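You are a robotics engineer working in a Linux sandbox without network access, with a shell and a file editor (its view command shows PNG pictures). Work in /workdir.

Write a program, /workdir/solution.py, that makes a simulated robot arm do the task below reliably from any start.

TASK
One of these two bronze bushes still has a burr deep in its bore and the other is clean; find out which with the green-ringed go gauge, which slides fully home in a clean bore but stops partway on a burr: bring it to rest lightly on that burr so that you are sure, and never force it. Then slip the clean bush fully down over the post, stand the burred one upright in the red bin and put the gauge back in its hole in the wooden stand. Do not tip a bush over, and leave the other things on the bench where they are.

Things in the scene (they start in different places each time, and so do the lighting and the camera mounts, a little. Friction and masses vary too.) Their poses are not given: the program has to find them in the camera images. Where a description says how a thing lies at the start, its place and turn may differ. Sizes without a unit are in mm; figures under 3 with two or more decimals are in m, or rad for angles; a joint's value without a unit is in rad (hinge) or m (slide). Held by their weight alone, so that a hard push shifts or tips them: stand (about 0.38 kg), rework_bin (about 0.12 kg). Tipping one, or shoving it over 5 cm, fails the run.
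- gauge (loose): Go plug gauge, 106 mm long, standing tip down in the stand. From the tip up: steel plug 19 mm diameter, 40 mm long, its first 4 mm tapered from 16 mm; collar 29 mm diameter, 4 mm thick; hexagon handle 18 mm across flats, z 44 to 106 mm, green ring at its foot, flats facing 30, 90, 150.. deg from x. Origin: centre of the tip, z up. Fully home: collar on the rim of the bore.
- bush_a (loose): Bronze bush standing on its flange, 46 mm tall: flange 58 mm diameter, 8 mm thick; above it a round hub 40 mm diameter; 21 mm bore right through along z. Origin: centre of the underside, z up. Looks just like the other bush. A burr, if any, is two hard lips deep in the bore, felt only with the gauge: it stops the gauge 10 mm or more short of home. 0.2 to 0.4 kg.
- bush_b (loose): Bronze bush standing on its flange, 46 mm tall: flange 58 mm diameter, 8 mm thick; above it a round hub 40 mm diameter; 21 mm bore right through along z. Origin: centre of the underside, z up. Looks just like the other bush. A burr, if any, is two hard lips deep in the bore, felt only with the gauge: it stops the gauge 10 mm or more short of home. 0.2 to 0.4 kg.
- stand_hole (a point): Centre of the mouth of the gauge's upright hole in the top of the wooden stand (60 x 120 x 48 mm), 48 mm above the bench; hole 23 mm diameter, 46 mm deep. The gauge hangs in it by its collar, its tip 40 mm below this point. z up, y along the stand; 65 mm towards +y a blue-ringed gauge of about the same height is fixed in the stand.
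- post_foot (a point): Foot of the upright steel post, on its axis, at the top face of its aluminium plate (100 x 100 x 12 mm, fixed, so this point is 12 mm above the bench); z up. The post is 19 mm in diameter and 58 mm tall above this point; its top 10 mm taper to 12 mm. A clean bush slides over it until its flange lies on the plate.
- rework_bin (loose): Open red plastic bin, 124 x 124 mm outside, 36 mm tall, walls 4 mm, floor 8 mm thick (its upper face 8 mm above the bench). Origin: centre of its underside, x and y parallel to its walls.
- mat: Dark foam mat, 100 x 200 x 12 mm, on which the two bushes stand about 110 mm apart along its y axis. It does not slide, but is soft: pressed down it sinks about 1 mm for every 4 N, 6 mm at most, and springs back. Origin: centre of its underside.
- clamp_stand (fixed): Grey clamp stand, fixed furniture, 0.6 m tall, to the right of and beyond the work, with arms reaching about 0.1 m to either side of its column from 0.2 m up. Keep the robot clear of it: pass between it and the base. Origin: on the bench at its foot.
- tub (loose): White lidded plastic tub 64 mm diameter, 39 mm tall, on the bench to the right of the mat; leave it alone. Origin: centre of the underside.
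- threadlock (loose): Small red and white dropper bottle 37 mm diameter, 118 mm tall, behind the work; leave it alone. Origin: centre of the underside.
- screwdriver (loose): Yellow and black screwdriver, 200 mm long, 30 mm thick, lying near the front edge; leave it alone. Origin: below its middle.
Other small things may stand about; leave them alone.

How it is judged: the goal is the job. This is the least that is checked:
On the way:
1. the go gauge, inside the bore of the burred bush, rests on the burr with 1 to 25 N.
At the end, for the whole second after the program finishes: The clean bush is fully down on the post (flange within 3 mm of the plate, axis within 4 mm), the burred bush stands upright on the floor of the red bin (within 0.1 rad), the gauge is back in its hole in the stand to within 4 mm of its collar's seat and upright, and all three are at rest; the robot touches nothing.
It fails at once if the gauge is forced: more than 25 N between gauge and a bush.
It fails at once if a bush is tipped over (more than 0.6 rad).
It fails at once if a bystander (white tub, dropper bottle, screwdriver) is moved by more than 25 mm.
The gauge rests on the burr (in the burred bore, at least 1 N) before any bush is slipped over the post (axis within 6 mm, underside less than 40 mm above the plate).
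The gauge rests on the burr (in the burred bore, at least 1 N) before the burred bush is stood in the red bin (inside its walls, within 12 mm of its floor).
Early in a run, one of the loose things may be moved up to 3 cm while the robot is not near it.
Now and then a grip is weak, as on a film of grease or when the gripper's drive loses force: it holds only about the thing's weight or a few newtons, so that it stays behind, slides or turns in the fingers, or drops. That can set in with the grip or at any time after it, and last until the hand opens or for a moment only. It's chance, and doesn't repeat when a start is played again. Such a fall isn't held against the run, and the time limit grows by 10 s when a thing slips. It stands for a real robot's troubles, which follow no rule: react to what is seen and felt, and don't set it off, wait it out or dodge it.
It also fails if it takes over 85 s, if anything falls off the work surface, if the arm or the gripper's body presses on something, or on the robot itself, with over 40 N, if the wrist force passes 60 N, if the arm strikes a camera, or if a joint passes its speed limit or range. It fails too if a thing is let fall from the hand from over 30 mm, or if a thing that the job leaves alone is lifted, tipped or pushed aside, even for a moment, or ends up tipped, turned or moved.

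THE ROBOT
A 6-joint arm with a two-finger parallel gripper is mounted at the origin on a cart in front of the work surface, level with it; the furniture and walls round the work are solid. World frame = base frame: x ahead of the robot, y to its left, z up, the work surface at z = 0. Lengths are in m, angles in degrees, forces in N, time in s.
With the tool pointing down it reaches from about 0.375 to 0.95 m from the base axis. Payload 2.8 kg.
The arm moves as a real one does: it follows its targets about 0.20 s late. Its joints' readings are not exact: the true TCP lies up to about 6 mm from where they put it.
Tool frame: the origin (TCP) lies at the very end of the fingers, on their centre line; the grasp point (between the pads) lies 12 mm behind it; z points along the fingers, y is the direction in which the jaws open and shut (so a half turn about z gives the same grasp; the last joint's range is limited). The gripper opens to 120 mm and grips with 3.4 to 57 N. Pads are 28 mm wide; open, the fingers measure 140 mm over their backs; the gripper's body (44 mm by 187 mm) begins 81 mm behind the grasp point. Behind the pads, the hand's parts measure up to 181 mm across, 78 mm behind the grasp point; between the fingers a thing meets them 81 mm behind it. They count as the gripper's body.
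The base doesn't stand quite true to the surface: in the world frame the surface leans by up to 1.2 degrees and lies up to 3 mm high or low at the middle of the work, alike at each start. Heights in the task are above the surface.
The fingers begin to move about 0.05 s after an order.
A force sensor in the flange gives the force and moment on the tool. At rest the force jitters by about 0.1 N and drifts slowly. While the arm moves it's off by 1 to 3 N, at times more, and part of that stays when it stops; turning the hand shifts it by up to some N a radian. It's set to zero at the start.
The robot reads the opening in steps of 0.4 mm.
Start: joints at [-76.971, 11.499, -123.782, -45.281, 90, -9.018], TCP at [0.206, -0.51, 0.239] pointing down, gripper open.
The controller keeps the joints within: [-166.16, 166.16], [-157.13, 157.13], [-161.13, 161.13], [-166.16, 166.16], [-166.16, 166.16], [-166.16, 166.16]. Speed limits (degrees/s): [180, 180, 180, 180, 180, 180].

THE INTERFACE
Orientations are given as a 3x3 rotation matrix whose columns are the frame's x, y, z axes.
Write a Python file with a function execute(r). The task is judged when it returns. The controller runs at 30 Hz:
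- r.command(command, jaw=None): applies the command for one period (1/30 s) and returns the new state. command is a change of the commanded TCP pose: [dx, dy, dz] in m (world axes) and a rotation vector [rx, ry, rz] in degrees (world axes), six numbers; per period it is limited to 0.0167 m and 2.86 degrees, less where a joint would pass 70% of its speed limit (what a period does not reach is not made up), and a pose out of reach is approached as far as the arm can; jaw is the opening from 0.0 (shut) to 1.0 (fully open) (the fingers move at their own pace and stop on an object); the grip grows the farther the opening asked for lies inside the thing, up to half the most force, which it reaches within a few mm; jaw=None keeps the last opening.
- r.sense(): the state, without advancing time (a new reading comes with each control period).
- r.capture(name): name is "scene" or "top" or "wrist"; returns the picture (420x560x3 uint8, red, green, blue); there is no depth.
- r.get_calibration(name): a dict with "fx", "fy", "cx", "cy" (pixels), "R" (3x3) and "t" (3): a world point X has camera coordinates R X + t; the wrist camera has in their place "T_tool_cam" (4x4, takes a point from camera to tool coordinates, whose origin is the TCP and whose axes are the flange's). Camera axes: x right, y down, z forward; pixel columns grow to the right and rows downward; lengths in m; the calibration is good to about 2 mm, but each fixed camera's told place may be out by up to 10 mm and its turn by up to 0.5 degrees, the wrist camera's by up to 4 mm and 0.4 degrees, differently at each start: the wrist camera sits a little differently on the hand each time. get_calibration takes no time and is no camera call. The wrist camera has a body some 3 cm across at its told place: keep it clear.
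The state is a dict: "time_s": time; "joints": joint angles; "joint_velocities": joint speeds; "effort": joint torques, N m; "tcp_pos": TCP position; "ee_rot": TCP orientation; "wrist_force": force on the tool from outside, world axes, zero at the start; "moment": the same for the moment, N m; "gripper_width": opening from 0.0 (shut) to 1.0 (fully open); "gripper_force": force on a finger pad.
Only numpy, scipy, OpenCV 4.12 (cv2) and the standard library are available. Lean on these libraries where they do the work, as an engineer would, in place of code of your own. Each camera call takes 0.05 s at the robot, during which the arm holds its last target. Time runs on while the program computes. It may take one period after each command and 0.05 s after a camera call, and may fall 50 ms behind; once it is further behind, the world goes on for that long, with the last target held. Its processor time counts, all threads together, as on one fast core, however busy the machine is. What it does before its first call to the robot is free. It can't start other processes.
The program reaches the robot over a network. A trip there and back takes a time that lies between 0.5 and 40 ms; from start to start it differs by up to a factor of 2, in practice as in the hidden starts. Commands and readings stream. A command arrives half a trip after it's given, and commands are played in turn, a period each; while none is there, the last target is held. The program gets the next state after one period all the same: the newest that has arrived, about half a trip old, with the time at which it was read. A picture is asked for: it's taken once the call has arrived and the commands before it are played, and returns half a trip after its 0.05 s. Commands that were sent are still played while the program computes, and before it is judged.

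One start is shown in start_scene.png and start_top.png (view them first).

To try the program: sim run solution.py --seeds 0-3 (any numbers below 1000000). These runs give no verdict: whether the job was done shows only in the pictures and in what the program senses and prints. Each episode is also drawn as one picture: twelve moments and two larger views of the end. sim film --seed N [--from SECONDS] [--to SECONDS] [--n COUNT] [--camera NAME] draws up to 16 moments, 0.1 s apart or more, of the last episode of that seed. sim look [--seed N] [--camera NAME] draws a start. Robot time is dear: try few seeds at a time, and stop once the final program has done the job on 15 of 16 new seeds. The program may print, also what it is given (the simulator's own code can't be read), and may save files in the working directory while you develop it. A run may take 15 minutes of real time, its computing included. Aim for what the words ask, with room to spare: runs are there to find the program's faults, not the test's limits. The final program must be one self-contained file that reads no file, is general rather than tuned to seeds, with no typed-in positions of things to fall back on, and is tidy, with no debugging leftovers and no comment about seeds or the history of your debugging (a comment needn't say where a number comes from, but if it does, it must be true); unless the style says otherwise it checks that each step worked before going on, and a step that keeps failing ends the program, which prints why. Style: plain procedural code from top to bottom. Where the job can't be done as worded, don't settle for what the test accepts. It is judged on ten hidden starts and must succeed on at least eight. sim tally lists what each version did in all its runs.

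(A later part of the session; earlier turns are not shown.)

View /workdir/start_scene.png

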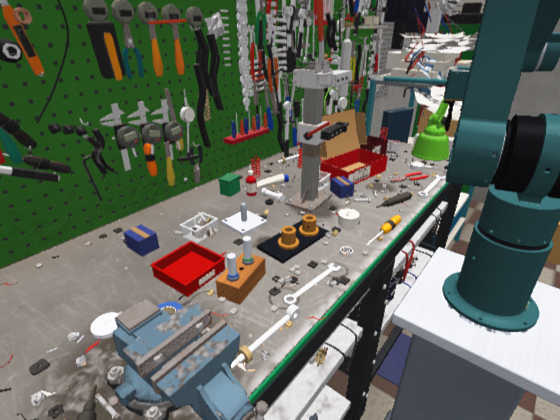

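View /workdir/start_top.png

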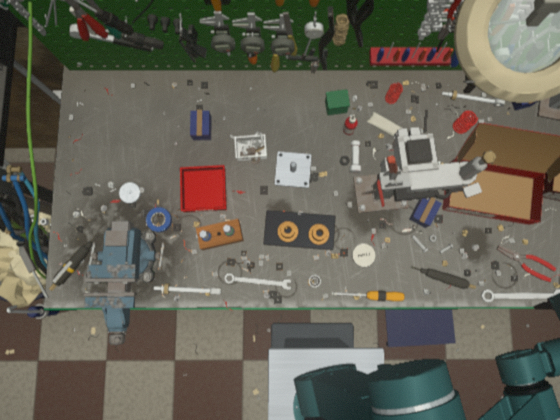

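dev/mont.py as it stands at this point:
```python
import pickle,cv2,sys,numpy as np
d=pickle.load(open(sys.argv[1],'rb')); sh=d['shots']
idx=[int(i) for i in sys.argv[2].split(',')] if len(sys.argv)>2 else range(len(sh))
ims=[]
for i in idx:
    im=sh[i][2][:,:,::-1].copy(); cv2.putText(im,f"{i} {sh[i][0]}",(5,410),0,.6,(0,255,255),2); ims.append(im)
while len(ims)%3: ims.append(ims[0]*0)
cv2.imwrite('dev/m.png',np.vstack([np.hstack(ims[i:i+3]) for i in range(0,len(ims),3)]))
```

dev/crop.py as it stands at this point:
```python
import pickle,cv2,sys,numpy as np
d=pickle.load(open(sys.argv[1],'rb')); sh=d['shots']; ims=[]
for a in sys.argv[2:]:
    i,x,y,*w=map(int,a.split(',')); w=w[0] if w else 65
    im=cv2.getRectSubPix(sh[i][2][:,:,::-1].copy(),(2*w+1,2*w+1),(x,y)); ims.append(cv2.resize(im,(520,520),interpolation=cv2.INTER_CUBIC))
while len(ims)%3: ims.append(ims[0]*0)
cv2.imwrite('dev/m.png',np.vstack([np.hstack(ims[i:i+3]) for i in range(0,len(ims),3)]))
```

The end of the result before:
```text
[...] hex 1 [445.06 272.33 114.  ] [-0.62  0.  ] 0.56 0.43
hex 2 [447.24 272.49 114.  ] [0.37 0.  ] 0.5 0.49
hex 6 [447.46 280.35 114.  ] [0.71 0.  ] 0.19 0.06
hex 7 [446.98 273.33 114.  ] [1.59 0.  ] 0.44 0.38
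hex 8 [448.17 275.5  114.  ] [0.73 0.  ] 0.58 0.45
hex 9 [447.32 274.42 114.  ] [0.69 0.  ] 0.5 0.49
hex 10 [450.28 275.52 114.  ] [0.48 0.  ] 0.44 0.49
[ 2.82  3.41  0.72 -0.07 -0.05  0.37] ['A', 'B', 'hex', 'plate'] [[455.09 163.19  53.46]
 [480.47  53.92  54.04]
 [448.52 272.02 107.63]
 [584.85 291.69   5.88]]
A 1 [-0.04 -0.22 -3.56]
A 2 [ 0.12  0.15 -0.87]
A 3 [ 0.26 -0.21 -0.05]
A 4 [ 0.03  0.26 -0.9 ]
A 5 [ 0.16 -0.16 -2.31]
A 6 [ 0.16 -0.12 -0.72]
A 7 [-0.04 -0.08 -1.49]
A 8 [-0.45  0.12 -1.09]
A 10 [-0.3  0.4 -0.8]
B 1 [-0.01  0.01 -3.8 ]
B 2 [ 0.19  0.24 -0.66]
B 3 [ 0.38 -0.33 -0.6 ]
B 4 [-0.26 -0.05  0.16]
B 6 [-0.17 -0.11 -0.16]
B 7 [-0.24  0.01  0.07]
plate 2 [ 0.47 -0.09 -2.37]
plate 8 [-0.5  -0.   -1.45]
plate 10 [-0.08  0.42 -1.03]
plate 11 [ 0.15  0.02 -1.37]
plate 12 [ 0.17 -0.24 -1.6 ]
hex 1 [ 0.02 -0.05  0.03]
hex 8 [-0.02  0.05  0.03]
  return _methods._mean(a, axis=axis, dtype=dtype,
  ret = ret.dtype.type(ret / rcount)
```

```bash
cd /workdir; python3 -c "import matplotlib; print(matplotlib.__version__)"; cat > dev/dyn.py <<'E'
import pickle,numpy as np
np.set_printoptions(precision=2, suppress=True, linewidth=160)
d=pickle.load(open('dev/p1.pkl','rb')); L=d['log']
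p0=np.array([1,-4.9,6.8])
for p,R,s in L:
    if 4.4<s['time_s']<5.8 or 20.6<s['time_s']<22.2: print(f"{s['time_s']:.3f}",p*1e3+p0,s['tcp_pos']*1e3,s['wrist_force'],np.abs(s['joint_velocities']).max().round(2))
E
python3 dev/dyn.py
```

```text
4.417 [461.  120.1 206.8] [460.63 120.02 206.64] [0.58 3.55 0.19] 0.32
4.508 [461.  120.1 206.8] [460.81 120.04 206.68] [ 0.57  3.28 -0.15] 0.3
4.542 [461.   120.1  205.45] [460.83 120.04 206.66] [ 0.31  3.41 -0.28] 0.11
4.575 [461.  120.1 201.7] [460.89 120.05 206.69] [ 0.97  3.49 -0.04] 0.28
4.608 [461.   120.1  195.99] [460.98 120.08 206.7 ] [0.34 3.4  0.11] 1.86
4.642 [461.   120.1  188.74] [461.34 120.14 206.71] [0.5  3.07 0.81] 5.81
4.675 [461.  120.1 180.4] [462.3  120.29 206.54] [0.47 3.26 0.74] 12.52
4.708 [461.   120.1  171.41] [463.92 120.44 205.85] [1.34 2.99 0.58] 20.23
4.742 [461.   120.1  162.19] [466.05 120.62 204.26] [2.16 3.78 2.23] 29.08
4.775 [461.  120.1 153.2] [467.75 120.68 201.09] [2.2  3.65 3.54] 36.13
4.808 [461.   120.1  144.86] [468.31 120.77 195.77] [1.71 3.72 3.19] 41.03
4.842 [461.   120.1  137.61] [468.16 120.79 188.76] [2.11 3.81 1.97] 45.61
4.875 [461.  120.1 131.9] [467.82 120.66 180.85] [1.9  3.51 1.79] 49.62
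4.908 [461.   120.1  128.15] [467.55 120.64 172.66] [0.95 2.97 0.3 ] 51.02
4.942 [461.  120.1 126.8] [467.27 120.63 164.46] [2.29 3.4  1.27] 49.79
4.975 [461.  120.1 126.8] [466.89 120.5  156.53] [1.13 3.32 1.  ] 45.66
5.008 [461.  120.1 126.8] [466.36 120.43 149.27] [1.46 3.76 0.22] 38.63
5.042 [461.  120.1 126.8] [465.68 120.4  143.1 ] [ 0.74  4.4  -0.25] 31.51
5.075 [461.  120.1 126.8] [465.2  120.37 138.4 ] [ 0.63  3.51 -0.65] 24.66
5.108 [461.  120.1 126.8] [465.11 120.37 135.17] [1.34 3.85 0.42] 19.18
5.142 [461.  120.1 126.8] [465.25 120.39 133.04] [2.13 3.77 0.9 ] 15.02
5.175 [461.  120.1 126.8] [465.41 120.4  131.69] [1.32 3.55 0.74] 11.14
5.208 [461.  120.1 126.8] [465.24 120.4  130.76] [1.98 3.82 0.92] 7.93
5.242 [461.  120.1 126.8] [464.84 120.44 130.04] [1.14 4.46 0.5 ] 5.46
5.275 [461.  120.1 126.8] [464.4  120.4  129.48] [1.92 3.86 0.8 ] 4.02
5.308 [461.  120.1 126.8] [464.   120.34 129.09] [1.25 3.98 0.98] 2.85
5.342 [461.  120.1 126.8] [463.67 120.34 128.82] [1.28 3.71 0.99] 2.17
5.375 [461.  120.1 126.8] [463.35 120.31 128.59] [1.32 3.51 0.76] 1.29
5.408 [461.  120.1 126.8] [463.1  120.29 128.4 ] [1.35 3.11 1.18] 1.09
5.442 [461.  120.1 126.8] [462.83 120.28 128.2 ] [1.48 3.17 1.51] 0.79
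5.475 [461.  120.1 126.8] [462.59 120.27 128.02] [1.15 3.38 0.9 ] 0.79
5.508 [461.  120.1 126.8] [462.4  120.24 127.86] [1.46 3.39 1.05] 0.39
5.542 [461.  120.1 126.8] [462.22 120.22 127.72] [2.11 3.74 1.17] 0.69
5.575 [461.  120.1 126.8] [462.06 120.23 127.6 ] [1.52 3.38 1.04] 0.33
5.608 [461.  120.1 126.8] [461.89 120.21 127.45] [1.09 3.73 0.93] 0.47
5.642 [461.  120.1 126.8] [461.79 120.19 127.36] [1.23 3.57 0.68] 0.42
5.733 [461.  120.1 126.8] [461.52 120.17 127.13] [1.13 3.73 1.24] 0.17
5.767 [461.  120.1 126.8] [461.44 120.17 127.06] [0.95 3.53 1.08] 0.07
20.617 [453.73 290.18 141.88] [452.76 289.98 140.9 ] [1.4  1.35 0.22] 0.11
20.650 [455.84 290.42 142.12] [452.77 290.   140.9 ] [1.63 1.44 0.05] 0.26
20.683 [459.2 290.8 142.5] [452.79 290.   140.91] [1.51 1.36 0.47] 0.43
20.717 [463.67 291.3  143.  ] [452.86 290.04 140.9 ] [1.24 1.19 0.32] 1.55
20.750 [469.12 291.92 143.62] [453.23 290.21 141.07] [0.59 1.   0.01] 7.57
20.783 [475.43 292.63 144.33] [454.2  290.63 141.58] [0.94 0.5  0.16] 14.72
20.817 [482.46 293.42 145.12] [456.02 291.43 142.67] [ 0.26  1.25 -0.83] 19.25
20.850 [490.08 294.28 145.98] [458.87 292.74 144.18] [-0.05  1.15  0.01] 25.05
20.883 [498.16 295.19 146.89] [462.53 294.27 145.46] [-0.71  1.69  0.78] 31.68
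20.917 [506.56 296.14 147.84] [466.89 295.12 146.24] [-0.66  1.17  0.17] 37.56
20.950 [515.17 297.11 148.81] [471.96 295.77 146.77] [ 0.46  1.08 -0.18] 42.85
20.983 [523.83 298.09 149.79] [477.71 296.59 147.36] [0.73 1.9  0.01] 47.92
21.017 [532.44 299.06 150.76] [484.27 297.46 148.13] [0.65 1.84 0.84] 52.15
21.050 [540.84 300.01 151.71] [491.44 298.29 148.96] [1.21 2.04 0.4 ] 55.36
21.083 [548.92 300.92 152.62] [499.04 299.16 149.82] [ 0.37  2.14 -0.15] 57.9
21.117 [556.54 301.78 153.48] [506.94 300.02 150.7 ] [0.79 3.16 0.48] 59.5
21.150 [563.57 302.57 154.27] [514.99 300.93 151.59] [ 1.63  2.81 -0.63] 60.03
21.183 [569.88 303.28 154.98] [523.12 301.76 152.49] [ 0.57  3.13 -0.88] 59.93
21.217 [575.33 303.9  155.6 ] [531.19 302.59 153.38] [0.23 2.86 0.61] 58.61
21.250 [579.8 304.4 156.1] [539.04 303.41 154.24] [ 0.76  2.38 -0.93] 56.88
21.283 [583.16 304.78 156.48] [546.56 304.17 155.06] [ 2.29  3.16 -0.17] 53.77
21.317 [585.27 305.02 156.72] [553.64 304.83 155.83] [0.63 2.4  0.72] 49.49
21.350 [586.  305.1 156.8] [560.13 305.46 156.55] [1.2  3.1  0.23] 44.63
21.383 [586.  305.1 156.8] [565.84 306.07 157.15] [1.85 2.68 0.75] 38.86
21.417 [586.  305.1 156.8] [570.72 306.61 157.68] [2.01 4.03 1.11] 32.05
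21.450 [586.  305.1 156.8] [574.64 306.99 158.09] [1.92 3.68 1.2 ] 25.25
21.483 [586.  305.1 156.8] [577.58 307.28 158.37] [1.6  3.73 0.09] 19.42
21.517 [586.  305.1 156.8] [579.66 307.51 158.52] [1.7  3.66 0.34] 15.17
21.550 [586.  305.1 156.8] [581.03 307.77 158.51] [1.64 4.29 1.08] 11.57
21.583 [586.  305.1 156.8] [582.04 307.8  158.41] [1.64 3.59 0.62] 8.21
21.617 [586.  305.1 156.8] [582.8  307.56 158.19] [0.5  3.43 0.61] 6.19
21.650 [586.  305.1 156.8] [583.35 307.22 157.88] [0.93 3.8  0.69] 4.32
21.683 [586.  305.1 156.8] [583.82 306.91 157.68] [1.12 3.53 1.09] 3.46
21.717 [586.  305.1 156.8] [584.17 306.63 157.45] [0.82 3.72 0.6 ] 2.39
21.750 [586.  305.1 156.8] [584.54 306.37 157.35] [1.25 3.77 0.69] 1.77
21.783 [586.  305.1 156.8] [584.85 306.13 157.27] [1.92 4.09 0.45] 1.26
21.817 [586.  305.1 156.8] [585.11 305.93 157.2 ] [1.8  4.24 1.11] 1.11
21.850 [586.  305.1 156.8] [585.31 305.74 157.11] [1.3  4.13 1.09] 0.71
21.883 [586.  305.1 156.8] [585.43 305.59 157.03] [1.16 4.09 0.89] 0.7
21.917 [586.  305.1 156.8] [585.57 305.49 156.98] [0.66 3.87 1.  ] 0.38
21.950 [586.  305.1 156.8] [585.68 305.35 156.93] [0.83 3.57 0.4 ] 0.44
21.983 [586.  305.1 156.8] [585.76 305.28 156.88] [0.54 3.67 0.2 ] 0.39
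22.017 [586.  305.1 156.8] [585.83 305.23 156.85] [0.59 3.67 0.18] 0.41
22.050 [586.  305.1 156.8] [585.91 305.2  156.86] [1.13 3.4  0.31] 0.28
22.150 [586.  305.1 156.8] [586.01 305.09 156.78] [0.86 3.71 0.7 ] 0.32
22.183 [586.   305.1  155.09] [586.02 305.09 156.78] [0.95 3.94 0.73] 0.13
Traceback (most recent call last):
  File "<string>", line 1, in <module>
    import matplotlib; print(matplotlib.__version__)
    ^^^^^^^^^^^^^^^^^
ModuleNotFoundError: No module named 'matplotlib'
```

```bash
cd /workdir; cat dev/lib.py > dev/p2.py; cat >> dev/p2.py <<'E'
def guard(a,z,v,thr):
    a.wait(.2); f0=np.mean([l[2]['wrist_force'] for l in a.log[-6:]],0); t0=a.s['time_s']
    while a.p[2]>z:
        a.step(a.p-[0,0,v/30])
        if np.mean([l[2]['wrist_force'][2] for l in a.log[-2:]])-f0[2]>thr:
            print('contact',t0,a.s['time_s'],a.s['tcp_pos'],a.p); a.step(np.r_[a.p[:2],a.s['tcp_pos'][2]]); break
    a.wait(.7); print('rest',a.s['tcp_pos'],a.s['wrist_force']-f0)
def execute(r):
    a=A(r); a.p=np.array([.206,-.51,.239]); a.R=down(-67.953); a.enter()
    G=np.array([.4485,.272,0]); BA=np.array([.4551,.1632,0]); BB=np.array([.4805,.0539,0]); P=np.array([.585,.2917,0]); Z=np.array([0,0,1.])
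    a.move(G+Z*.13,0,jaw=.35); a.wait(.8); a.shot('pre')
    a.move(G+Z*.07,v=.08); a.wait(.6); a.shot('around')
    a.wait(.8,0.); a.shot('closed'); print(a.s['gripper_width']*120,a.s['gripper_force'])
    a.move(G+Z*.135,v=.06); a.wait(.5); a.shot('lifted')
    for B in (BB,BA):
        a.move(B+Z*.135+[-.035,0,0]); a.wait(.7); a.shot('beside')
        a.move(B+Z*.128); a.wait(.9); a.shot('over'); guard(a,.075,.012,3); a.shot('in'); a.move(B+Z*.135,v=.05); a.wait(.3)
    a.move(G+Z*.135+[-.035,0,0]); a.wait(.7); a.shot('hole'); a.move(G+Z*.12); a.wait(.8);a.shot('hole'); guard(a,.066,.015,3); a.wait(.5,.35); a.move(G+Z*.135,v=.1)
    a.move(BB+Z*.135,jaw=.6); a.move(BB+Z*.07);a.wait(.8); a.shot('preb'); a.move(BB+Z*.025,v=.08); a.wait(.6); a.wait(.8,0.); a.shot('bush');print(a.s['gripper_width']*120,a.s['gripper_force'])
    a.move(BB+Z*.1,v=.1); a.move(P+Z*.1+[-.05,0,0]); a.wait(.7); a.shot('beside'); a.move(P+Z*.088); a.wait(.9); a.shot('over'); guard(a,.018,.015,3); a.shot('on'); a.wait(.6,.6); a.move(P+Z*.12,v=.1); a.wait(.6); a.shot('done')
    a.save('/workdir/dev/p2.pkl')
E
sim run dev/p2.py --seeds 1; python3 dev/mont.py dev/p2.pkl 0,2,3,4,5,6,9,10,12,13,14,17
```

View /workdir/dev/m.png

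```text
seed 1: ran (52.54 s)
  peaks (forces smoothed over 0.04 s; joint_speed as a share of its limit): {'wrist_N': 17.79, 'joint_speed': 0.27}
  printed:
    pre 4.46 [0.4489 0.2721 0.1295] [ 0.4359  0.1329 -0.4929] [-0.0066  0.0044 -0.0059] [0.5416 3.3275 0.2175] [  21.7712   24.8593 -132.5698  -67.4226   89.9955   21.7772]
    around 6.28 [0.4491 0.2722 0.0696] [ 0.5559  0.2377 -0.3894] [ 0.0016 -0.0157  0.0006] [0.6018 3.6852 0.612 ] [  21.777    35.5381 -132.8535  -78.4067   89.9957   21.7763]
    closed 7.17 [0.4491 0.2722 0.0696] [ 0.5756  0.2194 -0.4033] [-0.0032 -0.0183 -0.0014] [1.8964 3.623  1.0696] [  21.7768   35.5413 -132.8519  -78.4089   89.9902   21.7782]
    17.940039973351098 28.443836281076074
    lifted 9.4 [0.4489 0.2722 0.1344] [ 0.3724  0.1718 -0.6081] [-0.0114  0.013   0.0011] [ 1.2954  3.582  -1.3241] [  21.7784   24.0208 -132.4645  -66.4689   89.9942   21.7773]
    beside 11.29 [0.4461 0.0544 0.1347] [ 0.5535  0.487  -0.3436] [ 0.0364 -0.0178  0.0121] [ 2.1587  3.6019 -0.9539] [  -4.1322   18.4943 -144.4973  -73.0067   90.0376   -4.1443]
    over 12.58 [0.481  0.0541 0.1275] [ 0.4548  0.235  -0.4772] [ 0.0007 -0.0037  0.0046] [ 1.1925  3.4571 -0.2919] [  -3.8413   22.3675 -139.1959  -71.5671   90.0009   -3.8459]
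    contact 12.7833 16.8833 [0.4815 0.0541 0.0813] [0.4805 0.0539 0.0788]
    rest [0.4818 0.0541 0.0805] [-1.1101  0.6388  6.5044]
    in 17.72 [0.4818 0.0541 0.0805] [ 1.2701  0.1631 -0.7962] [-0.0146 -0.1687 -0.0002] [0.0278 4.027  6.5653] [  -3.8412   32.1072 -139.5527  -81.8292   89.9968   -3.8411]
    beside 21.08 [0.4207 0.1633 0.1345] [ 0.5801  0.0988 -0.5024] [-0.0007  0.0072 -0.0186] [ 1.5284  2.696  -0.4936] [  10.1986   18.6546 -144.1821  -72.8296   90.0006   10.2172]
    over 22.38 [0.4555 0.1634 0.1275] [ 0.4391  0.231  -0.4934] [ 0.002   0.0001 -0.0021] [ 0.9418  3.2597 -0.551 ] [   9.4718   22.3677 -139.1976  -71.5655   90.002     9.4739]
    contact 22.5833 23.55 [0.4578 0.1638 0.1196] [0.4551 0.1632 0.1164]
    rest [0.4575 0.1639 0.1188] [0.8071 0.3702 6.0285]
    in 24.38 [0.4575 0.1639 0.1187] [ 2.3667  0.6629 -0.9173] [ 0.0709 -0.2698  0.0023] [1.9381 4.1405 5.0074] [   9.473    24.3648 -139.2514  -73.894    90.0255    9.4708]
    hole 26.55 [0.414  0.2721 0.1345] [ 0.5434  0.0881 -0.4534] [ 0.0017 -0.0035 -0.0126] [ 1.7258  2.7742 -0.8619] [  23.2876   21.8161 -137.2119  -69.0319   90.0002   23.3002]
    hole 27.75 [0.4489 0.2722 0.1195] [ 0.3719  0.2162 -0.5293] [-0.0059  0.0144  0.0009] [ 0.939   3.7766 -0.85  ] [  21.7804   26.589  -132.7411  -69.3146   89.9999   21.7795]
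    contact 27.95 31.5167 [0.4491 0.2723 0.0695] [0.4485 0.272  0.0665]
    rest [0.4501 0.2727 0.0695] [-2.1505 -0.5647 12.1201]
    preb 36.11 [0.4811 0.0541 0.0697] [ 0.6262  0.2107 -0.3006] [ 0.0013 -0.0224  0.0071] [1.2171 3.3548 1.16  ] [  -3.8437   34.249  -139.47    -83.7413   90.0028   -3.8508]
    bush 38.47 [0.481  0.054  0.0246] [ 0.5199  0.1253 -0.4447] [-0.0206 -0.0089  0.0063] [1.1237 3.5742 0.9248] [  -3.8434   43.6327 -138.3915  -92.0344   89.98     -3.8497]
    39.61758827448367 28.484718431400324
    beside 41.62 [0.5354 0.2918 0.0995] [ 0.4335  0.0605 -0.5054] [-0.0056  0.0063 -0.0113] [ 1.0493  3.3681 -2.7033] [  20.4577   35.3935 -118.7658  -64.1514   89.997    20.4689]
    over 42.92 [0.5854 0.2919 0.0875] [ 0.4493  0.2152 -0.471 ] [-0.004  -0.0016 -0.0023] [ 0.5189  3.5817 -3.7048] [  18.9289   40.1023 -110.9847  -61.0872   89.9957   18.9312]
    contact 43.1167 47.65 [0.5858 0.2918 0.0229] [0.585  0.2917 0.02  ]
    rest [0.5862 0.2922 0.0228] [-10.7309  -1.0045  17.9294]
    on 48.48 [0.5861 0.2922 0.0228] [ 1.1312  0.4569 -0.1162] [ 0.0209 -0.187   0.016 ] [-9.9653  2.642  14.1128] [  18.9431   48.7514 -110.085   -69.0201   89.959    18.9271]
    done 51.23 [0.5852 0.2914 0.1191] [ 0.1829 -0.2548 -0.8944] [-0.0143  0.0559 -0.0318] [1.1139 3.4723 0.1672] [  18.894    36.1001 -110.8513  -56.894    90.0045   18.9258]
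seed 1 drawn, picture: /workdir/pics/film_3_1.png
1 run
```

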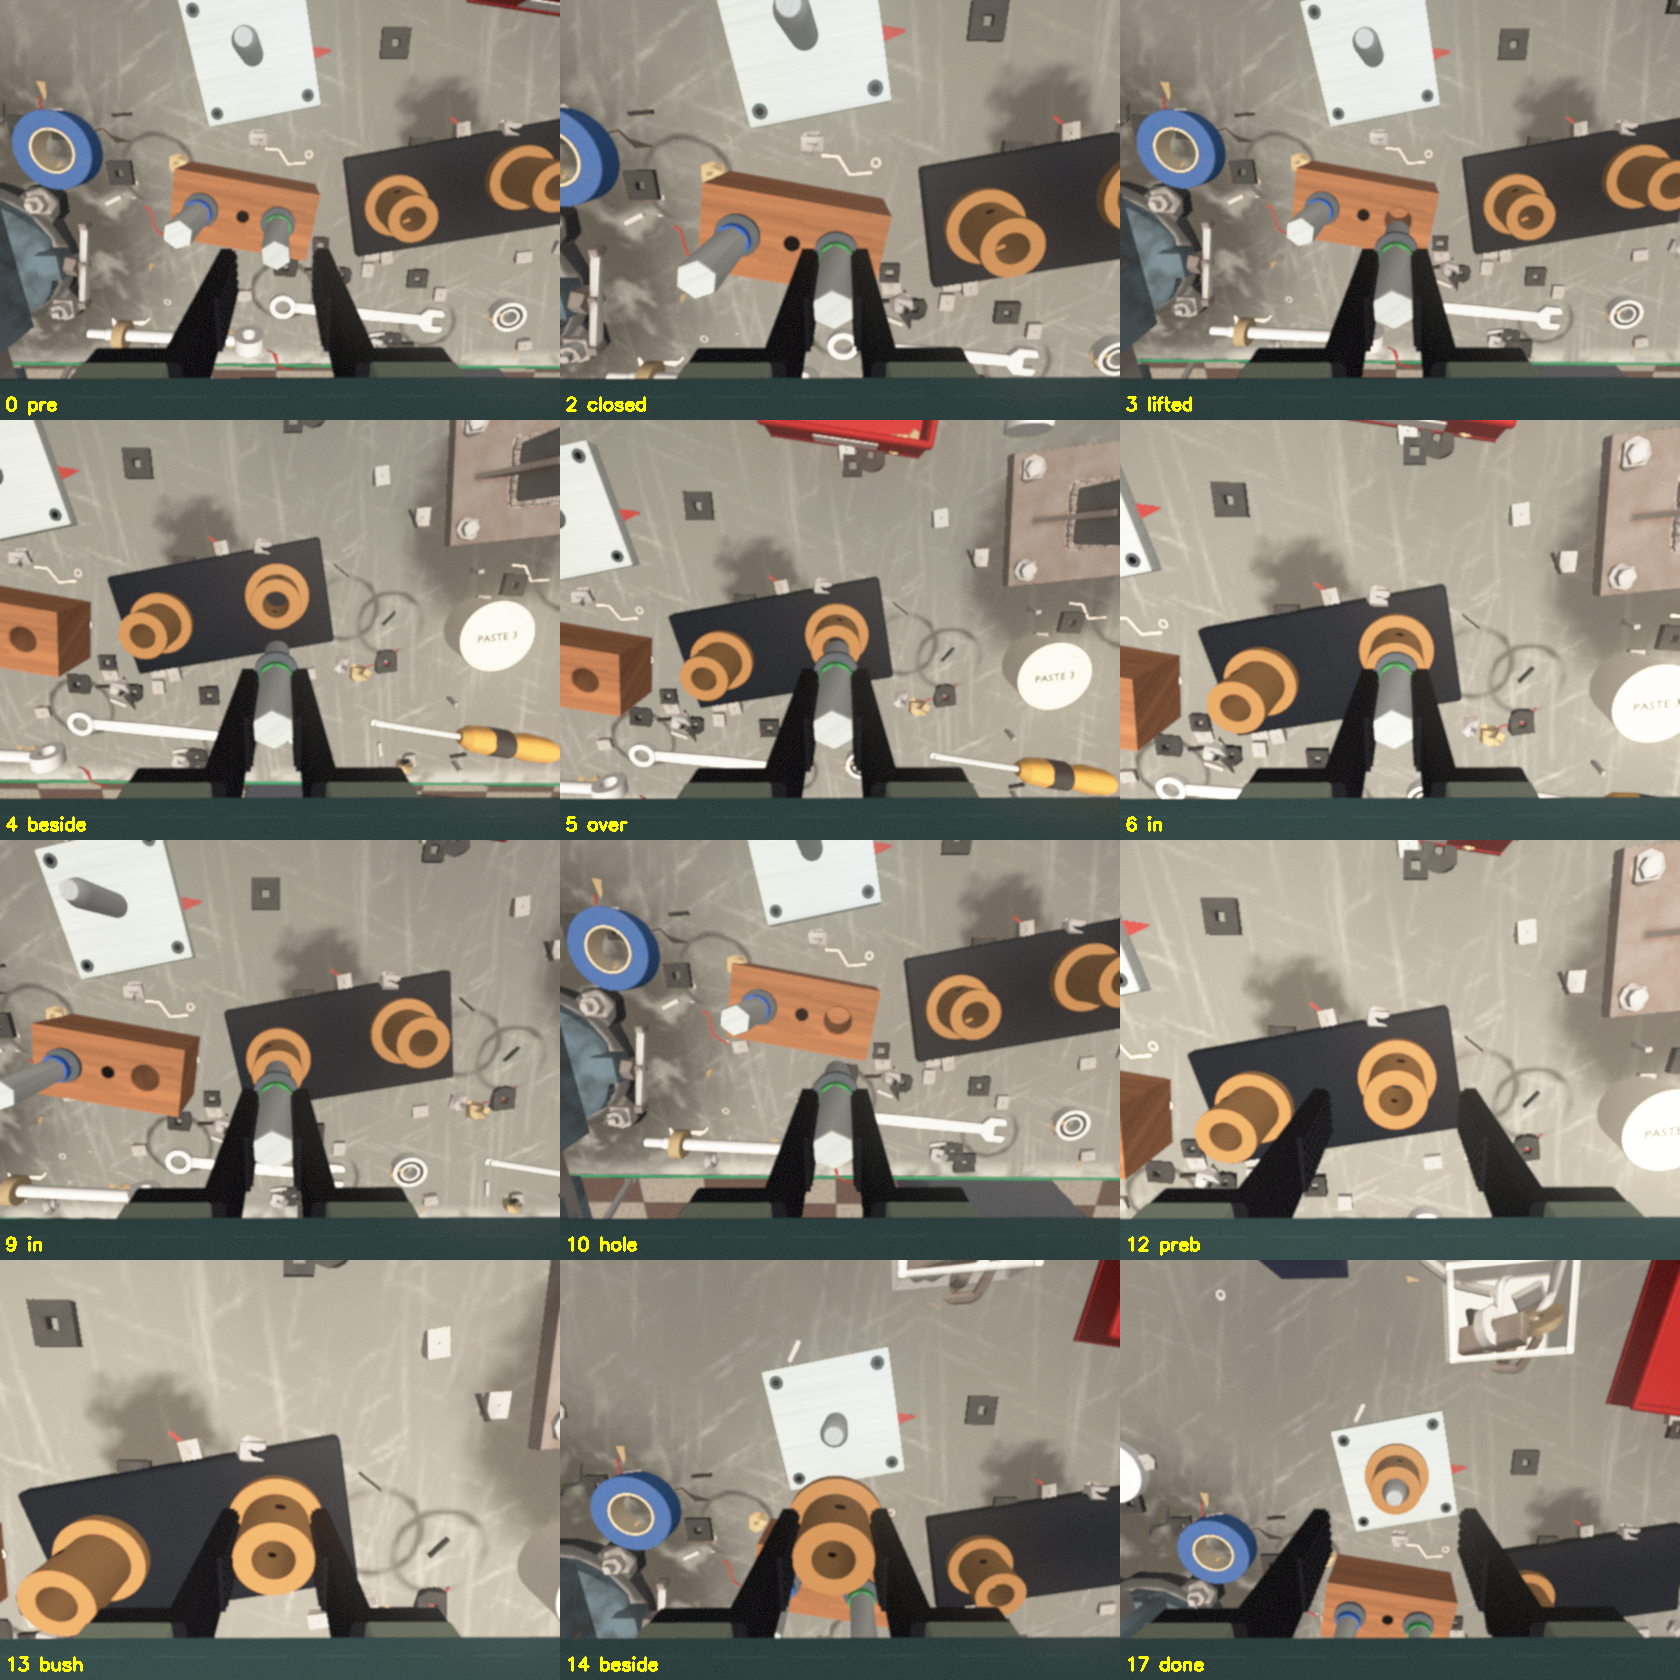

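```bash
cd /workdir; cat > dev/dyn.py <<'E'
import pickle,numpy as np,sys
np.set_printoptions(precision=2, suppress=True, linewidth=160)
d=pickle.load(open(sys.argv[1],'rb')); L=d['log']
W=[tuple(map(float,a.split(','))) for a in sys.argv[2:]]
for i,(p,R,s) in enumerate(L):
    if any(w[0]<s['time_s']<w[1] and i%int(w[2])==0 for w in W): print(f"{s['time_s']:.3f}",p*1e3,s['tcp_pos']*1e3,s['wrist_force'],s['moment'],round(s['gripper_width']*120,1),round(s['gripper_force'],1))
E
python3 dev/dyn.py dev/p2.pkl 6.3,7.2,2 12.7,16.6,5 16.6,17.4,1 22.5,24.3,2 31.2,32.2,2 43,47.3,8 47.3,48.2,2; python3 dev/crop.py dev/p2.pkl 2,275,275,60 4,275,275,60 5,275,235,50 8,275,235,50 9,275,235,50 14,275,275,70
```

View /workdir/dev/m.png

```text
6.350 [448.5 272.   70. ] [449.03 272.22  69.58] [0.58 3.4  0.6 ] [-0.01 -0.01  0.06] 41.5 0.0
6.417 [448.5 272.   70. ] [449.03 272.23  69.57] [0.59 3.56 0.89] [ 0.01 -0.01  0.06] 30.3 0.0
6.483 [448.5 272.   70. ] [449.08 272.19  69.6 ] [1.63 3.38 0.56] [-0.02 -0.05  0.07] 17.9 28.4
6.550 [448.5 272.   70. ] [449.07 272.23  69.58] [1.76 3.53 0.97] [-0.02 -0.05  0.07] 17.9 28.4
6.617 [448.5 272.   70. ] [449.09 272.23  69.6 ] [1.51 3.37 1.16] [-0.01 -0.02  0.06] 17.9 28.4
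6.683 [448.5 272.   70. ] [449.08 272.22  69.59] [1.54 3.44 0.92] [-0.02 -0.01  0.08] 17.9 28.4
6.750 [448.5 272.   70. ] [449.07 272.23  69.58] [1.72 3.64 1.1 ] [-0.03 -0.03  0.07] 17.9 28.4
6.817 [448.5 272.   70. ] [449.06 272.2   69.57] [1.65 3.52 1.  ] [-0.01 -0.02  0.06] 17.9 28.4
6.883 [448.5 272.   70. ] [449.07 272.23  69.6 ] [1.65 3.82 1.09] [-0.01 -0.03  0.06] 17.9 28.4
6.950 [448.5 272.   70. ] [449.09 272.24  69.61] [1.81 3.71 0.9 ] [-0.01 -0.03  0.07] 17.9 28.4
7.017 [448.5 272.   70. ] [449.07 272.22  69.59] [1.95 3.61 1.29] [-0.01 -0.04  0.07] 17.9 28.4
7.083 [448.5 272.   70. ] [449.08 272.2   69.59] [1.77 3.51 1.48] [-0.01 -0.02  0.06] 17.9 28.4
12.717 [480.5  53.9 128. ] [480.96  54.12 127.51] [0.91 3.43 0.16] [ 0.01 -0.02  0.06] 17.9 28.4
12.883 [480.5  53.9 126.8] [480.98  54.13 127.51] [1.19 3.31 0.17] [-0.01 -0.01  0.07] 17.9 28.4
13.050 [480.5  53.9 124.8] [480.27  54.19 125.83] [1.09 3.59 0.13] [ 0.   -0.01  0.06] 17.9 28.4
13.217 [480.5  53.9 122.8] [480.33  54.17 123.86] [1.64 3.21 0.29] [-0.   -0.03  0.07] 17.9 28.4
13.383 [480.5  53.9 120.8] [481.42  54.09 122.71] [ 1.63  3.74 -0.14] [ 0.01 -0.02  0.07] 17.9 28.4
13.550 [480.5  53.9 118.8] [482.13  54.14 121.2 ] [ 1.59  4.25 -0.09] [0.07 0.06 0.07] 17.9 28.4
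13.717 [480.5  53.9 116.8] [482.45  54.23 119.37] [-0.1   4.24 -0.3 ] [0.14 0.24 0.07] 17.9 28.5
13.883 [480.5  53.9 114.8] [482.29  54.18 117.34] [ 1.11  3.88 -0.75] [0.1  0.09 0.07] 17.9 28.5
14.050 [480.5  53.9 112.8] [481.61  53.99 115.01] [1.69 3.69 0.07] [ 0.04 -0.    0.07] 17.9 28.4
14.217 [480.5  53.9 110.8] [481.28  53.99 112.85] [ 2.14  3.8  -0.63] [ 0.02 -0.01  0.08] 17.9 28.4
14.383 [480.5  53.9 108.8] [481.14  53.97 110.78] [ 0.67  3.33 -0.58] [ 0.01 -0.01  0.06] 17.9 28.4
14.550 [480.5  53.9 106.8] [481.08  53.99 108.74] [ 1.28  3.95 -0.72] [ 0.01 -0.02  0.08] 17.9 28.4
14.717 [480.5  53.9 104.8] [481.02  53.98 106.71] [ 1.72  3.49 -0.01] [ 0.   -0.02  0.07] 17.9 28.4
14.883 [480.5  53.9 102.8] [481.02  53.99 104.7 ] [ 1.52  4.04 -0.35] [ 0.01 -0.02  0.07] 17.9 28.4
15.050 [480.5  53.9 100.8] [481.01  54.   102.7 ] [ 0.87  3.74 -0.53] [-0.   -0.01  0.06] 17.9 28.4
15.217 [480.5  53.9  98.8] [481.    54.   100.69] [ 1.29  3.52 -0.93] [ 0.   -0.01  0.07] 17.9 28.4
15.383 [480.5  53.9  96.8] [481.01  53.99  98.7 ] [ 1.99  3.07 -0.32] [ 0.   -0.02  0.07] 17.9 28.4
15.550 [480.5  53.9  94.8] [480.98  53.99  96.69] [ 1.23  3.51 -0.76] [ 0.01 -0.01  0.07] 17.9 28.4
15.717 [480.5  53.9  92.8] [481.01  53.99  94.7 ] [ 1.36  3.67 -0.78] [-0.   -0.01  0.07] 17.9 28.4
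15.883 [480.5  53.9  90.8] [481.    53.99  92.69] [ 0.73  3.61 -0.45] [ 0.   -0.    0.07] 17.9 28.4
16.050 [480.5  53.9  88.8] [481.01  53.99  90.71] [ 0.81  3.46 -0.13] [-0.   -0.02  0.06] 17.9 28.4
16.217 [480.5  53.9  86.8] [481.01  54.    88.7 ] [1.1  3.19 0.06] [-0.   -0.02  0.06] 17.9 28.4
16.383 [480.5  53.9  84.8] [481.01  54.13  86.7 ] [ 1.44  2.95 -0.44] [ 0.01 -0.02  0.05] 17.9 28.4
16.550 [480.5  53.9  82.8] [481.    54.14  84.68] [ 1.    3.92 -0.32] [-0.   -0.02  0.07] 17.9 28.4
16.617 [480.5  53.9  82. ] [480.97  54.14  83.88] [1.44 4.24 0.06] [ 0.   -0.02  0.07] 17.9 28.4
16.650 [480.5  53.9  81.6] [480.98  54.14  83.48] [ 1.24  3.95 -0.06] [ 0.   -0.01  0.07] 17.9 28.4
16.683 [480.5  53.9  81.2] [480.96  54.14  83.07] [1.04 3.49 0.23] [-0.   -0.01  0.06] 17.9 28.4
16.717 [480.5  53.9  80.8] [480.95  54.15  82.68] [0.94 3.71 0.09] [ 0.01 -0.01  0.07] 17.9 28.4
16.750 [480.5  53.9  80.4] [480.93  54.15  82.26] [0.82 3.7  0.19] [-0.   -0.02  0.06] 17.9 28.4
16.783 [480.5  53.9  80. ] [481.02  54.15  81.95] [0.68 3.12 0.96] [-0.    0.08  0.06] 17.9 28.4
16.817 [480.5  53.9  79.6] [481.24  54.14  81.76] [0.32 3.45 2.02] [0.01 0.09 0.06] 17.9 28.5
16.850 [480.5  53.9  79.2] [481.42  54.12  81.54] [0.66 4.06 2.87] [-0.01  0.12  0.06] 17.9 28.5
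16.883 [480.5  53.9  78.8] [481.52  54.11  81.27] [0.58 3.5  3.64] [-0.01  0.18  0.06] 17.9 28.5
16.917 [480.5   53.9   81.27] [481.6   54.1   80.97] [0.28 3.55 4.87] [-0.01  0.24  0.06] 17.9 28.5
16.950 [480.5   53.9   81.27] [481.75  54.08  80.72] [-0.54  3.53  6.07] [-0.01  0.28  0.06] 17.9 28.5
16.983 [480.5   53.9   81.27] [481.75  54.08  80.42] [-0.26  3.28  6.96] [0.   0.24 0.06] 17.9 28.5
17.017 [480.5   53.9   81.27] [481.75  54.1   80.41] [0.05 3.42 6.27] [0.   0.21 0.05] 17.9 28.5
17.050 [480.5   53.9   81.27] [481.78  54.07  80.57] [-0.32  3.54  7.16] [-0.02  0.33  0.06] 17.9 28.5
17.083 [480.5   53.9   81.27] [481.77  54.07  80.49] [-0.13  3.34  6.86] [-0.02  0.28  0.05] 17.9 28.5
17.117 [480.5   53.9   81.27] [481.76  54.07  80.45] [0.16 3.69 6.45] [0.02 0.24 0.06] 17.9 28.5
17.150 [480.5   53.9   81.27] [481.75  54.1   80.48] [0.05 4.02 6.74] [-0.02  0.28  0.07] 17.9 28.5
17.183 [480.5   53.9   81.27] [481.77  54.08  80.51] [-0.47  4.09  6.9 ] [-0.03  0.28  0.07] 17.9 28.5
17.217 [480.5   53.9   81.27] [481.75  54.07  80.46] [-0.23  4.03  6.82] [0.   0.26 0.08] 17.9 28.5
17.250 [480.5   53.9   81.27] [481.77  54.06  80.47] [-0.02  4.04  6.66] [-0.    0.27  0.06] 17.9 28.5
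17.283 [480.5   53.9   81.27] [481.78  54.08  80.5 ] [0.08 4.02 7.06] [-0.02  0.28  0.06] 17.9 28.5
17.317 [480.5   53.9   81.27] [481.75  54.06  80.46] [-0.07  3.97  6.84] [0.01 0.27 0.07] 17.9 28.5
17.350 [480.5   53.9   81.27] [481.76  54.09  80.47] [0.01 3.98 6.27] [0.   0.27 0.07] 17.9 28.5
17.383 [480.5   53.9   81.27] [481.74  54.08  80.48] [-0.07  4.31  6.49] [-0.01  0.28  0.07] 17.9 28.5
22.517 [455.1 163.2 128. ] [455.58 163.44 127.52] [ 0.96  3.51 -0.56] [-0.   -0.01  0.06] 17.9 28.4
22.583 [455.1 163.2 128. ] [455.56 163.42 127.5 ] [ 0.95  3.5  -0.57] [ 0.   -0.01  0.07] 17.9 28.4
22.650 [455.1 163.2 127.2] [455.57 163.43 127.51] [ 0.84  3.57 -0.77] [-0.   -0.01  0.08] 17.9 28.4
22.717 [455.1 163.2 126.4] [455.56 163.46 127.43] [ 0.93  3.67 -0.54] [ 0.02 -0.02  0.08] 17.9 28.4
22.783 [455.1 163.2 125.6] [455.3  163.38 126.81] [1.61 3.48 0.19] [-0.   -0.03  0.06] 17.9 28.4
22.850 [455.1 163.2 124.8] [454.87 163.31 125.83] [ 1.75  3.63 -0.52] [ 0.01 -0.03  0.07] 17.9 28.4
22.917 [455.1 163.2 124. ] [454.41 163.23 124.69] [ 1.82  4.21 -0.22] [ 0.01 -0.03  0.09] 17.9 28.4
22.983 [455.1 163.2 123.2] [454.42 163.24 123.88] [ 1.11  3.57 -0.42] [-0.02  0.01  0.07] 17.9 28.4
23.050 [455.1 163.2 122.4] [455.35 163.39 123.82] [ 1.02  4.6  -0.2 ] [ 0.01 -0.05  0.08] 17.9 28.4
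23.117 [455.1 163.2 121.6] [455.62 163.45 123.23] [ 1.15  3.67 -0.43] [ 0.   -0.01  0.07] 17.9 28.4
23.183 [455.1 163.2 120.8] [456.03 163.51 122.72] [ 1.3   3.89 -0.38] [ 0.01 -0.03  0.08] 17.9 28.4
23.250 [455.1 163.2 120. ] [456.35 163.55 122.14] [ 1.66  3.26 -0.32] [-0.   -0.02  0.06] 17.9 28.4
23.317 [455.1 163.2 119.2] [456.57 163.59 121.48] [ 1.26  3.24 -0.3 ] [-0.   -0.02  0.06] 17.9 28.4
23.383 [455.1 163.2 118.4] [456.86 163.65 120.87] [ 1.6  3.5 -0.1] [-0.   -0.01  0.07] 17.9 28.4
23.450 [455.1 163.2 117.6] [457.08 163.67 120.22] [1.22 4.08 0.59] [-0.02  0.04  0.07] 17.9 28.4
23.517 [455.1 163.2 116.8] [457.59 163.78 119.85] [1.24 3.62 1.84] [-0.02  0.11  0.08] 17.9 28.4
23.583 [455.1  163.2  119.65] [457.96 163.84 119.39] [0.04 4.07 3.7 ] [-0.03  0.23  0.08] 17.9 28.4
23.650 [455.1  163.2  119.65] [458.17 163.89 118.9 ] [0.35 3.66 5.33] [-0.01  0.2   0.07] 17.9 28.4
23.717 [455.1  163.2  119.65] [457.9  163.92 118.99] [1.13 3.58 5.16] [0.01 0.05 0.07] 17.9 28.4
23.783 [455.1  163.2  119.65] [457.67 163.83 118.76] [2.15 3.97 5.12] [ 0.1  -0.12  0.08] 17.9 28.4
23.850 [455.1  163.2  119.65] [457.58 163.87 118.81] [2.46 3.33 5.74] [ 0.1  -0.17  0.07] 17.9 28.4
23.917 [455.1  163.2  119.65] [457.48 163.87 118.74] [2.1  3.68 5.17] [ 0.12 -0.21  0.08] 17.9 28.4
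23.983 [455.1  163.2  119.65] [457.5  163.86 118.76] [2.18 4.35 5.25] [ 0.12 -0.19  0.08] 17.9 28.4
24.050 [455.1  163.2  119.65] [457.51 163.85 118.76] [1.93 3.81 5.06] [ 0.11 -0.19  0.07] 17.9 28.4
24.117 [455.1  163.2  119.65] [457.49 163.85 118.74] [2.29 3.8  4.91] [ 0.11 -0.2   0.07] 17.9 28.4
24.183 [455.1  163.2  119.65] [457.51 163.86 118.77] [1.89 3.98 5.36] [ 0.11 -0.2   0.07] 17.9 28.4
24.250 [455.1  163.2  119.65] [457.51 163.86 118.76] [2.   4.01 5.4 ] [ 0.11 -0.2   0.07] 17.9 28.4
31.250 [448.5 272.   70.5] [448.5  272.03  72.74] [ 1.63  3.61 -0.2 ] [-0.   -0.02  0.05] 17.9 28.4
31.317 [448.5 272.   69.5] [448.43 272.    71.7 ] [ 1.13  3.25 -0.5 ] [ 0.   -0.01  0.05] 17.9 28.4
31.383 [448.5 272.   68.5] [448.38 271.96  70.69] [ 1.77  3.05 -0.15] [ 0.   -0.02  0.06] 17.9 28.4
31.450 [448.5 272.   67.5] [448.27 271.94  69.62] [ 1.01  3.15 -0.08] [-0.   -0.02  0.06] 17.9 28.4
31.517 [448.5 272.   66.5] [449.09 272.27  69.51] [0.1  3.12 5.98] [-0.15  0.26  0.05] 17.9 28.5
31.583 [448.5  272.    69.51] [449.85 272.52  69.47] [-1.45  2.5  11.71] [-0.28  0.5   0.06] 17.9 28.5
31.650 [448.5  272.    69.51] [450.11 272.68  69.47] [-0.89  3.53 11.21] [-0.14  0.3   0.07] 17.9 28.5
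31.717 [448.5  272.    69.51] [450.14 272.68  69.48] [-0.96  3.16 10.92] [-0.18  0.32  0.08] 17.9 28.5
31.783 [448.5  272.    69.51] [450.14 272.68  69.49] [-0.81  3.64 11.06] [-0.19  0.32  0.07] 17.9 28.5
31.850 [448.5  272.    69.51] [450.15 272.66  69.47] [-1.11  3.56 11.19] [-0.18  0.35  0.07] 17.9 28.5
31.917 [448.5  272.    69.51] [450.13 272.68  69.47] [-0.89  3.48 11.09] [-0.18  0.34  0.07] 17.9 28.5
31.983 [448.5  272.    69.51] [450.13 272.67  69.47] [-0.71  3.48 11.15] [-0.19  0.33  0.06] 17.9 28.5
32.050 [448.5  272.    69.51] [450.14 272.67  69.47] [-1.06  3.31 11.21] [-0.19  0.35  0.07] 17.9 28.5
32.117 [448.5  272.    69.51] [450.14 272.67  69.48] [-0.98  3.38 10.98] [-0.19  0.34  0.06] 17.9 28.5
32.183 [448.5  272.    69.51] [450.16 272.66  69.48] [-0.94  3.37 11.23] [-0.19  0.34  0.06] 17.9 28.5
43.150 [585.  291.7  87.5] [585.47 291.91  87.53] [ 0.47  3.69 -3.56] [ 0.   -0.01  0.06] 39.6 28.5
43.417 [585.  291.7  83.5] [584.65 291.64  85.07] [ 1.78  3.51 -3.01] [-0.   -0.02  0.07] 39.6 28.5
43.683 [585.  291.7  79.5] [584.81 291.69  81.38] [ 1.86  2.92 -2.74] [-0.01 -0.05  0.06] 39.6 28.5
43.950 [585.  291.7  75.5] [585.12 291.79  77.68] [ 1.58  2.83 -2.53] [-0.01 -0.03  0.05] 39.6 28.5
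44.217 [585.  291.7  71.5] [585.6  291.96  74.03] [ 1.48  3.32 -2.58] [-0.01 -0.03  0.06] 39.6 28.5
44.483 [585.  291.7  67.5] [585.49 292.17  70.06] [ 1.23  3.4  -2.31] [0.1  0.07 0.06] 39.6 28.5
44.750 [585.  291.7  63.5] [585.13 292.13  65.83] [ 0.83  4.09 -3.46] [0.14 0.09 0.06] 39.6 28.5
45.017 [585.  291.7  59.5] [585.42 292.29  62.02] [ 0.9   3.89 -2.28] [0.15 0.15 0.07] 39.6 28.5
45.283 [585.  291.7  55.5] [585.4  292.27  58.01] [ 1.15  4.83 -1.82] [0.14 0.12 0.07] 39.6 28.5
45.550 [585.  291.7  51.5] [585.37 292.18  53.98] [ 0.7   4.17 -2.54] [0.17 0.15 0.07] 39.6 28.5
45.817 [585.  291.7  47.5] [585.39 292.13  49.99] [ 0.82  3.82 -2.13] [0.19 0.18 0.06] 39.6 28.5
46.083 [585.  291.7  43.5] [585.42 292.1   45.98] [-1.03  5.62 -2.72] [0.34 0.32 0.07] 39.6 28.5
46.350 [585.  291.7  39.5] [585.43 292.02  41.97] [ 0.25  4.69 -1.76] [0.37 0.32 0.06] 39.6 28.5
46.617 [585.  291.7  35.5] [585.47 291.97  37.99] [-0.77  4.7  -2.4 ] [0.4  0.35 0.05] 39.6 28.5
46.883 [585.  291.7  31.5] [585.5  291.92  33.99] [ 0.04  5.45 -2.3 ] [0.42 0.35 0.06] 39.6 28.5
47.150 [585.  291.7  27.5] [585.55 291.89  30.02] [-0.49  5.66 -2.3 ] [0.41 0.33 0.06] 39.6 28.5
47.350 [585.  291.7  24.5] [585.58 291.86  27.03] [-0.73  4.98 -1.92] [0.4  0.3  0.06] 39.6 28.5
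47.417 [585.  291.7  23.5] [585.59 291.83  26.03] [-0.28  4.77 -1.69] [0.38 0.29 0.06] 39.6 28.5
47.483 [585.  291.7  22.5] [585.6  291.83  25.03] [-0.33  5.35 -2.22] [0.38 0.29 0.07] 39.6 28.5
47.550 [585.  291.7  21.5] [585.6  291.81  24.04] [ 0.24  5.01 -1.83] [0.37 0.24 0.06] 39.6 28.5
47.617 [585.  291.7  20.5] [585.62 291.78  23.03] [ 0.6   5.11 -2.24] [0.36 0.26 0.06] 39.6 28.5
47.683 [585.   291.7   22.91] [586.02 292.07  22.86] [-5.96  3.89  8.15] [-0.18  1.61  0.06] 39.6 28.5
47.750 [585.   291.7   22.91] [586.15 292.16  22.82] [-10.27   2.27  14.73] [-0.53  2.52  0.08] 39.6 28.6
47.817 [585.   291.7   22.91] [586.16 292.17  22.82] [-9.76  2.42 14.24] [-0.51  2.47  0.08] 39.6 28.6
47.883 [585.   291.7   22.91] [586.14 292.16  22.81] [-10.13   2.44  14.1 ] [-0.51  2.46  0.08] 39.6 28.6
47.950 [585.   291.7   22.91] [586.14 292.16  22.8 ] [-10.28   2.83  13.97] [-0.5   2.46  0.08] 39.6 28.6
48.017 [585.   291.7   22.91] [586.15 292.17  22.81] [-9.97  2.76 13.83] [-0.51  2.46  0.09] 39.6 28.6
48.083 [585.   291.7   22.91] [586.14 292.16  22.81] [-9.95  2.81 13.96] [-0.51  2.47  0.09] 39.6 28.6
48.150 [585.   291.7   22.91] [586.15 292.17  22.83] [-9.92  2.56 14.07] [-0.5   2.45  0.09] 39.6 28.6
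```

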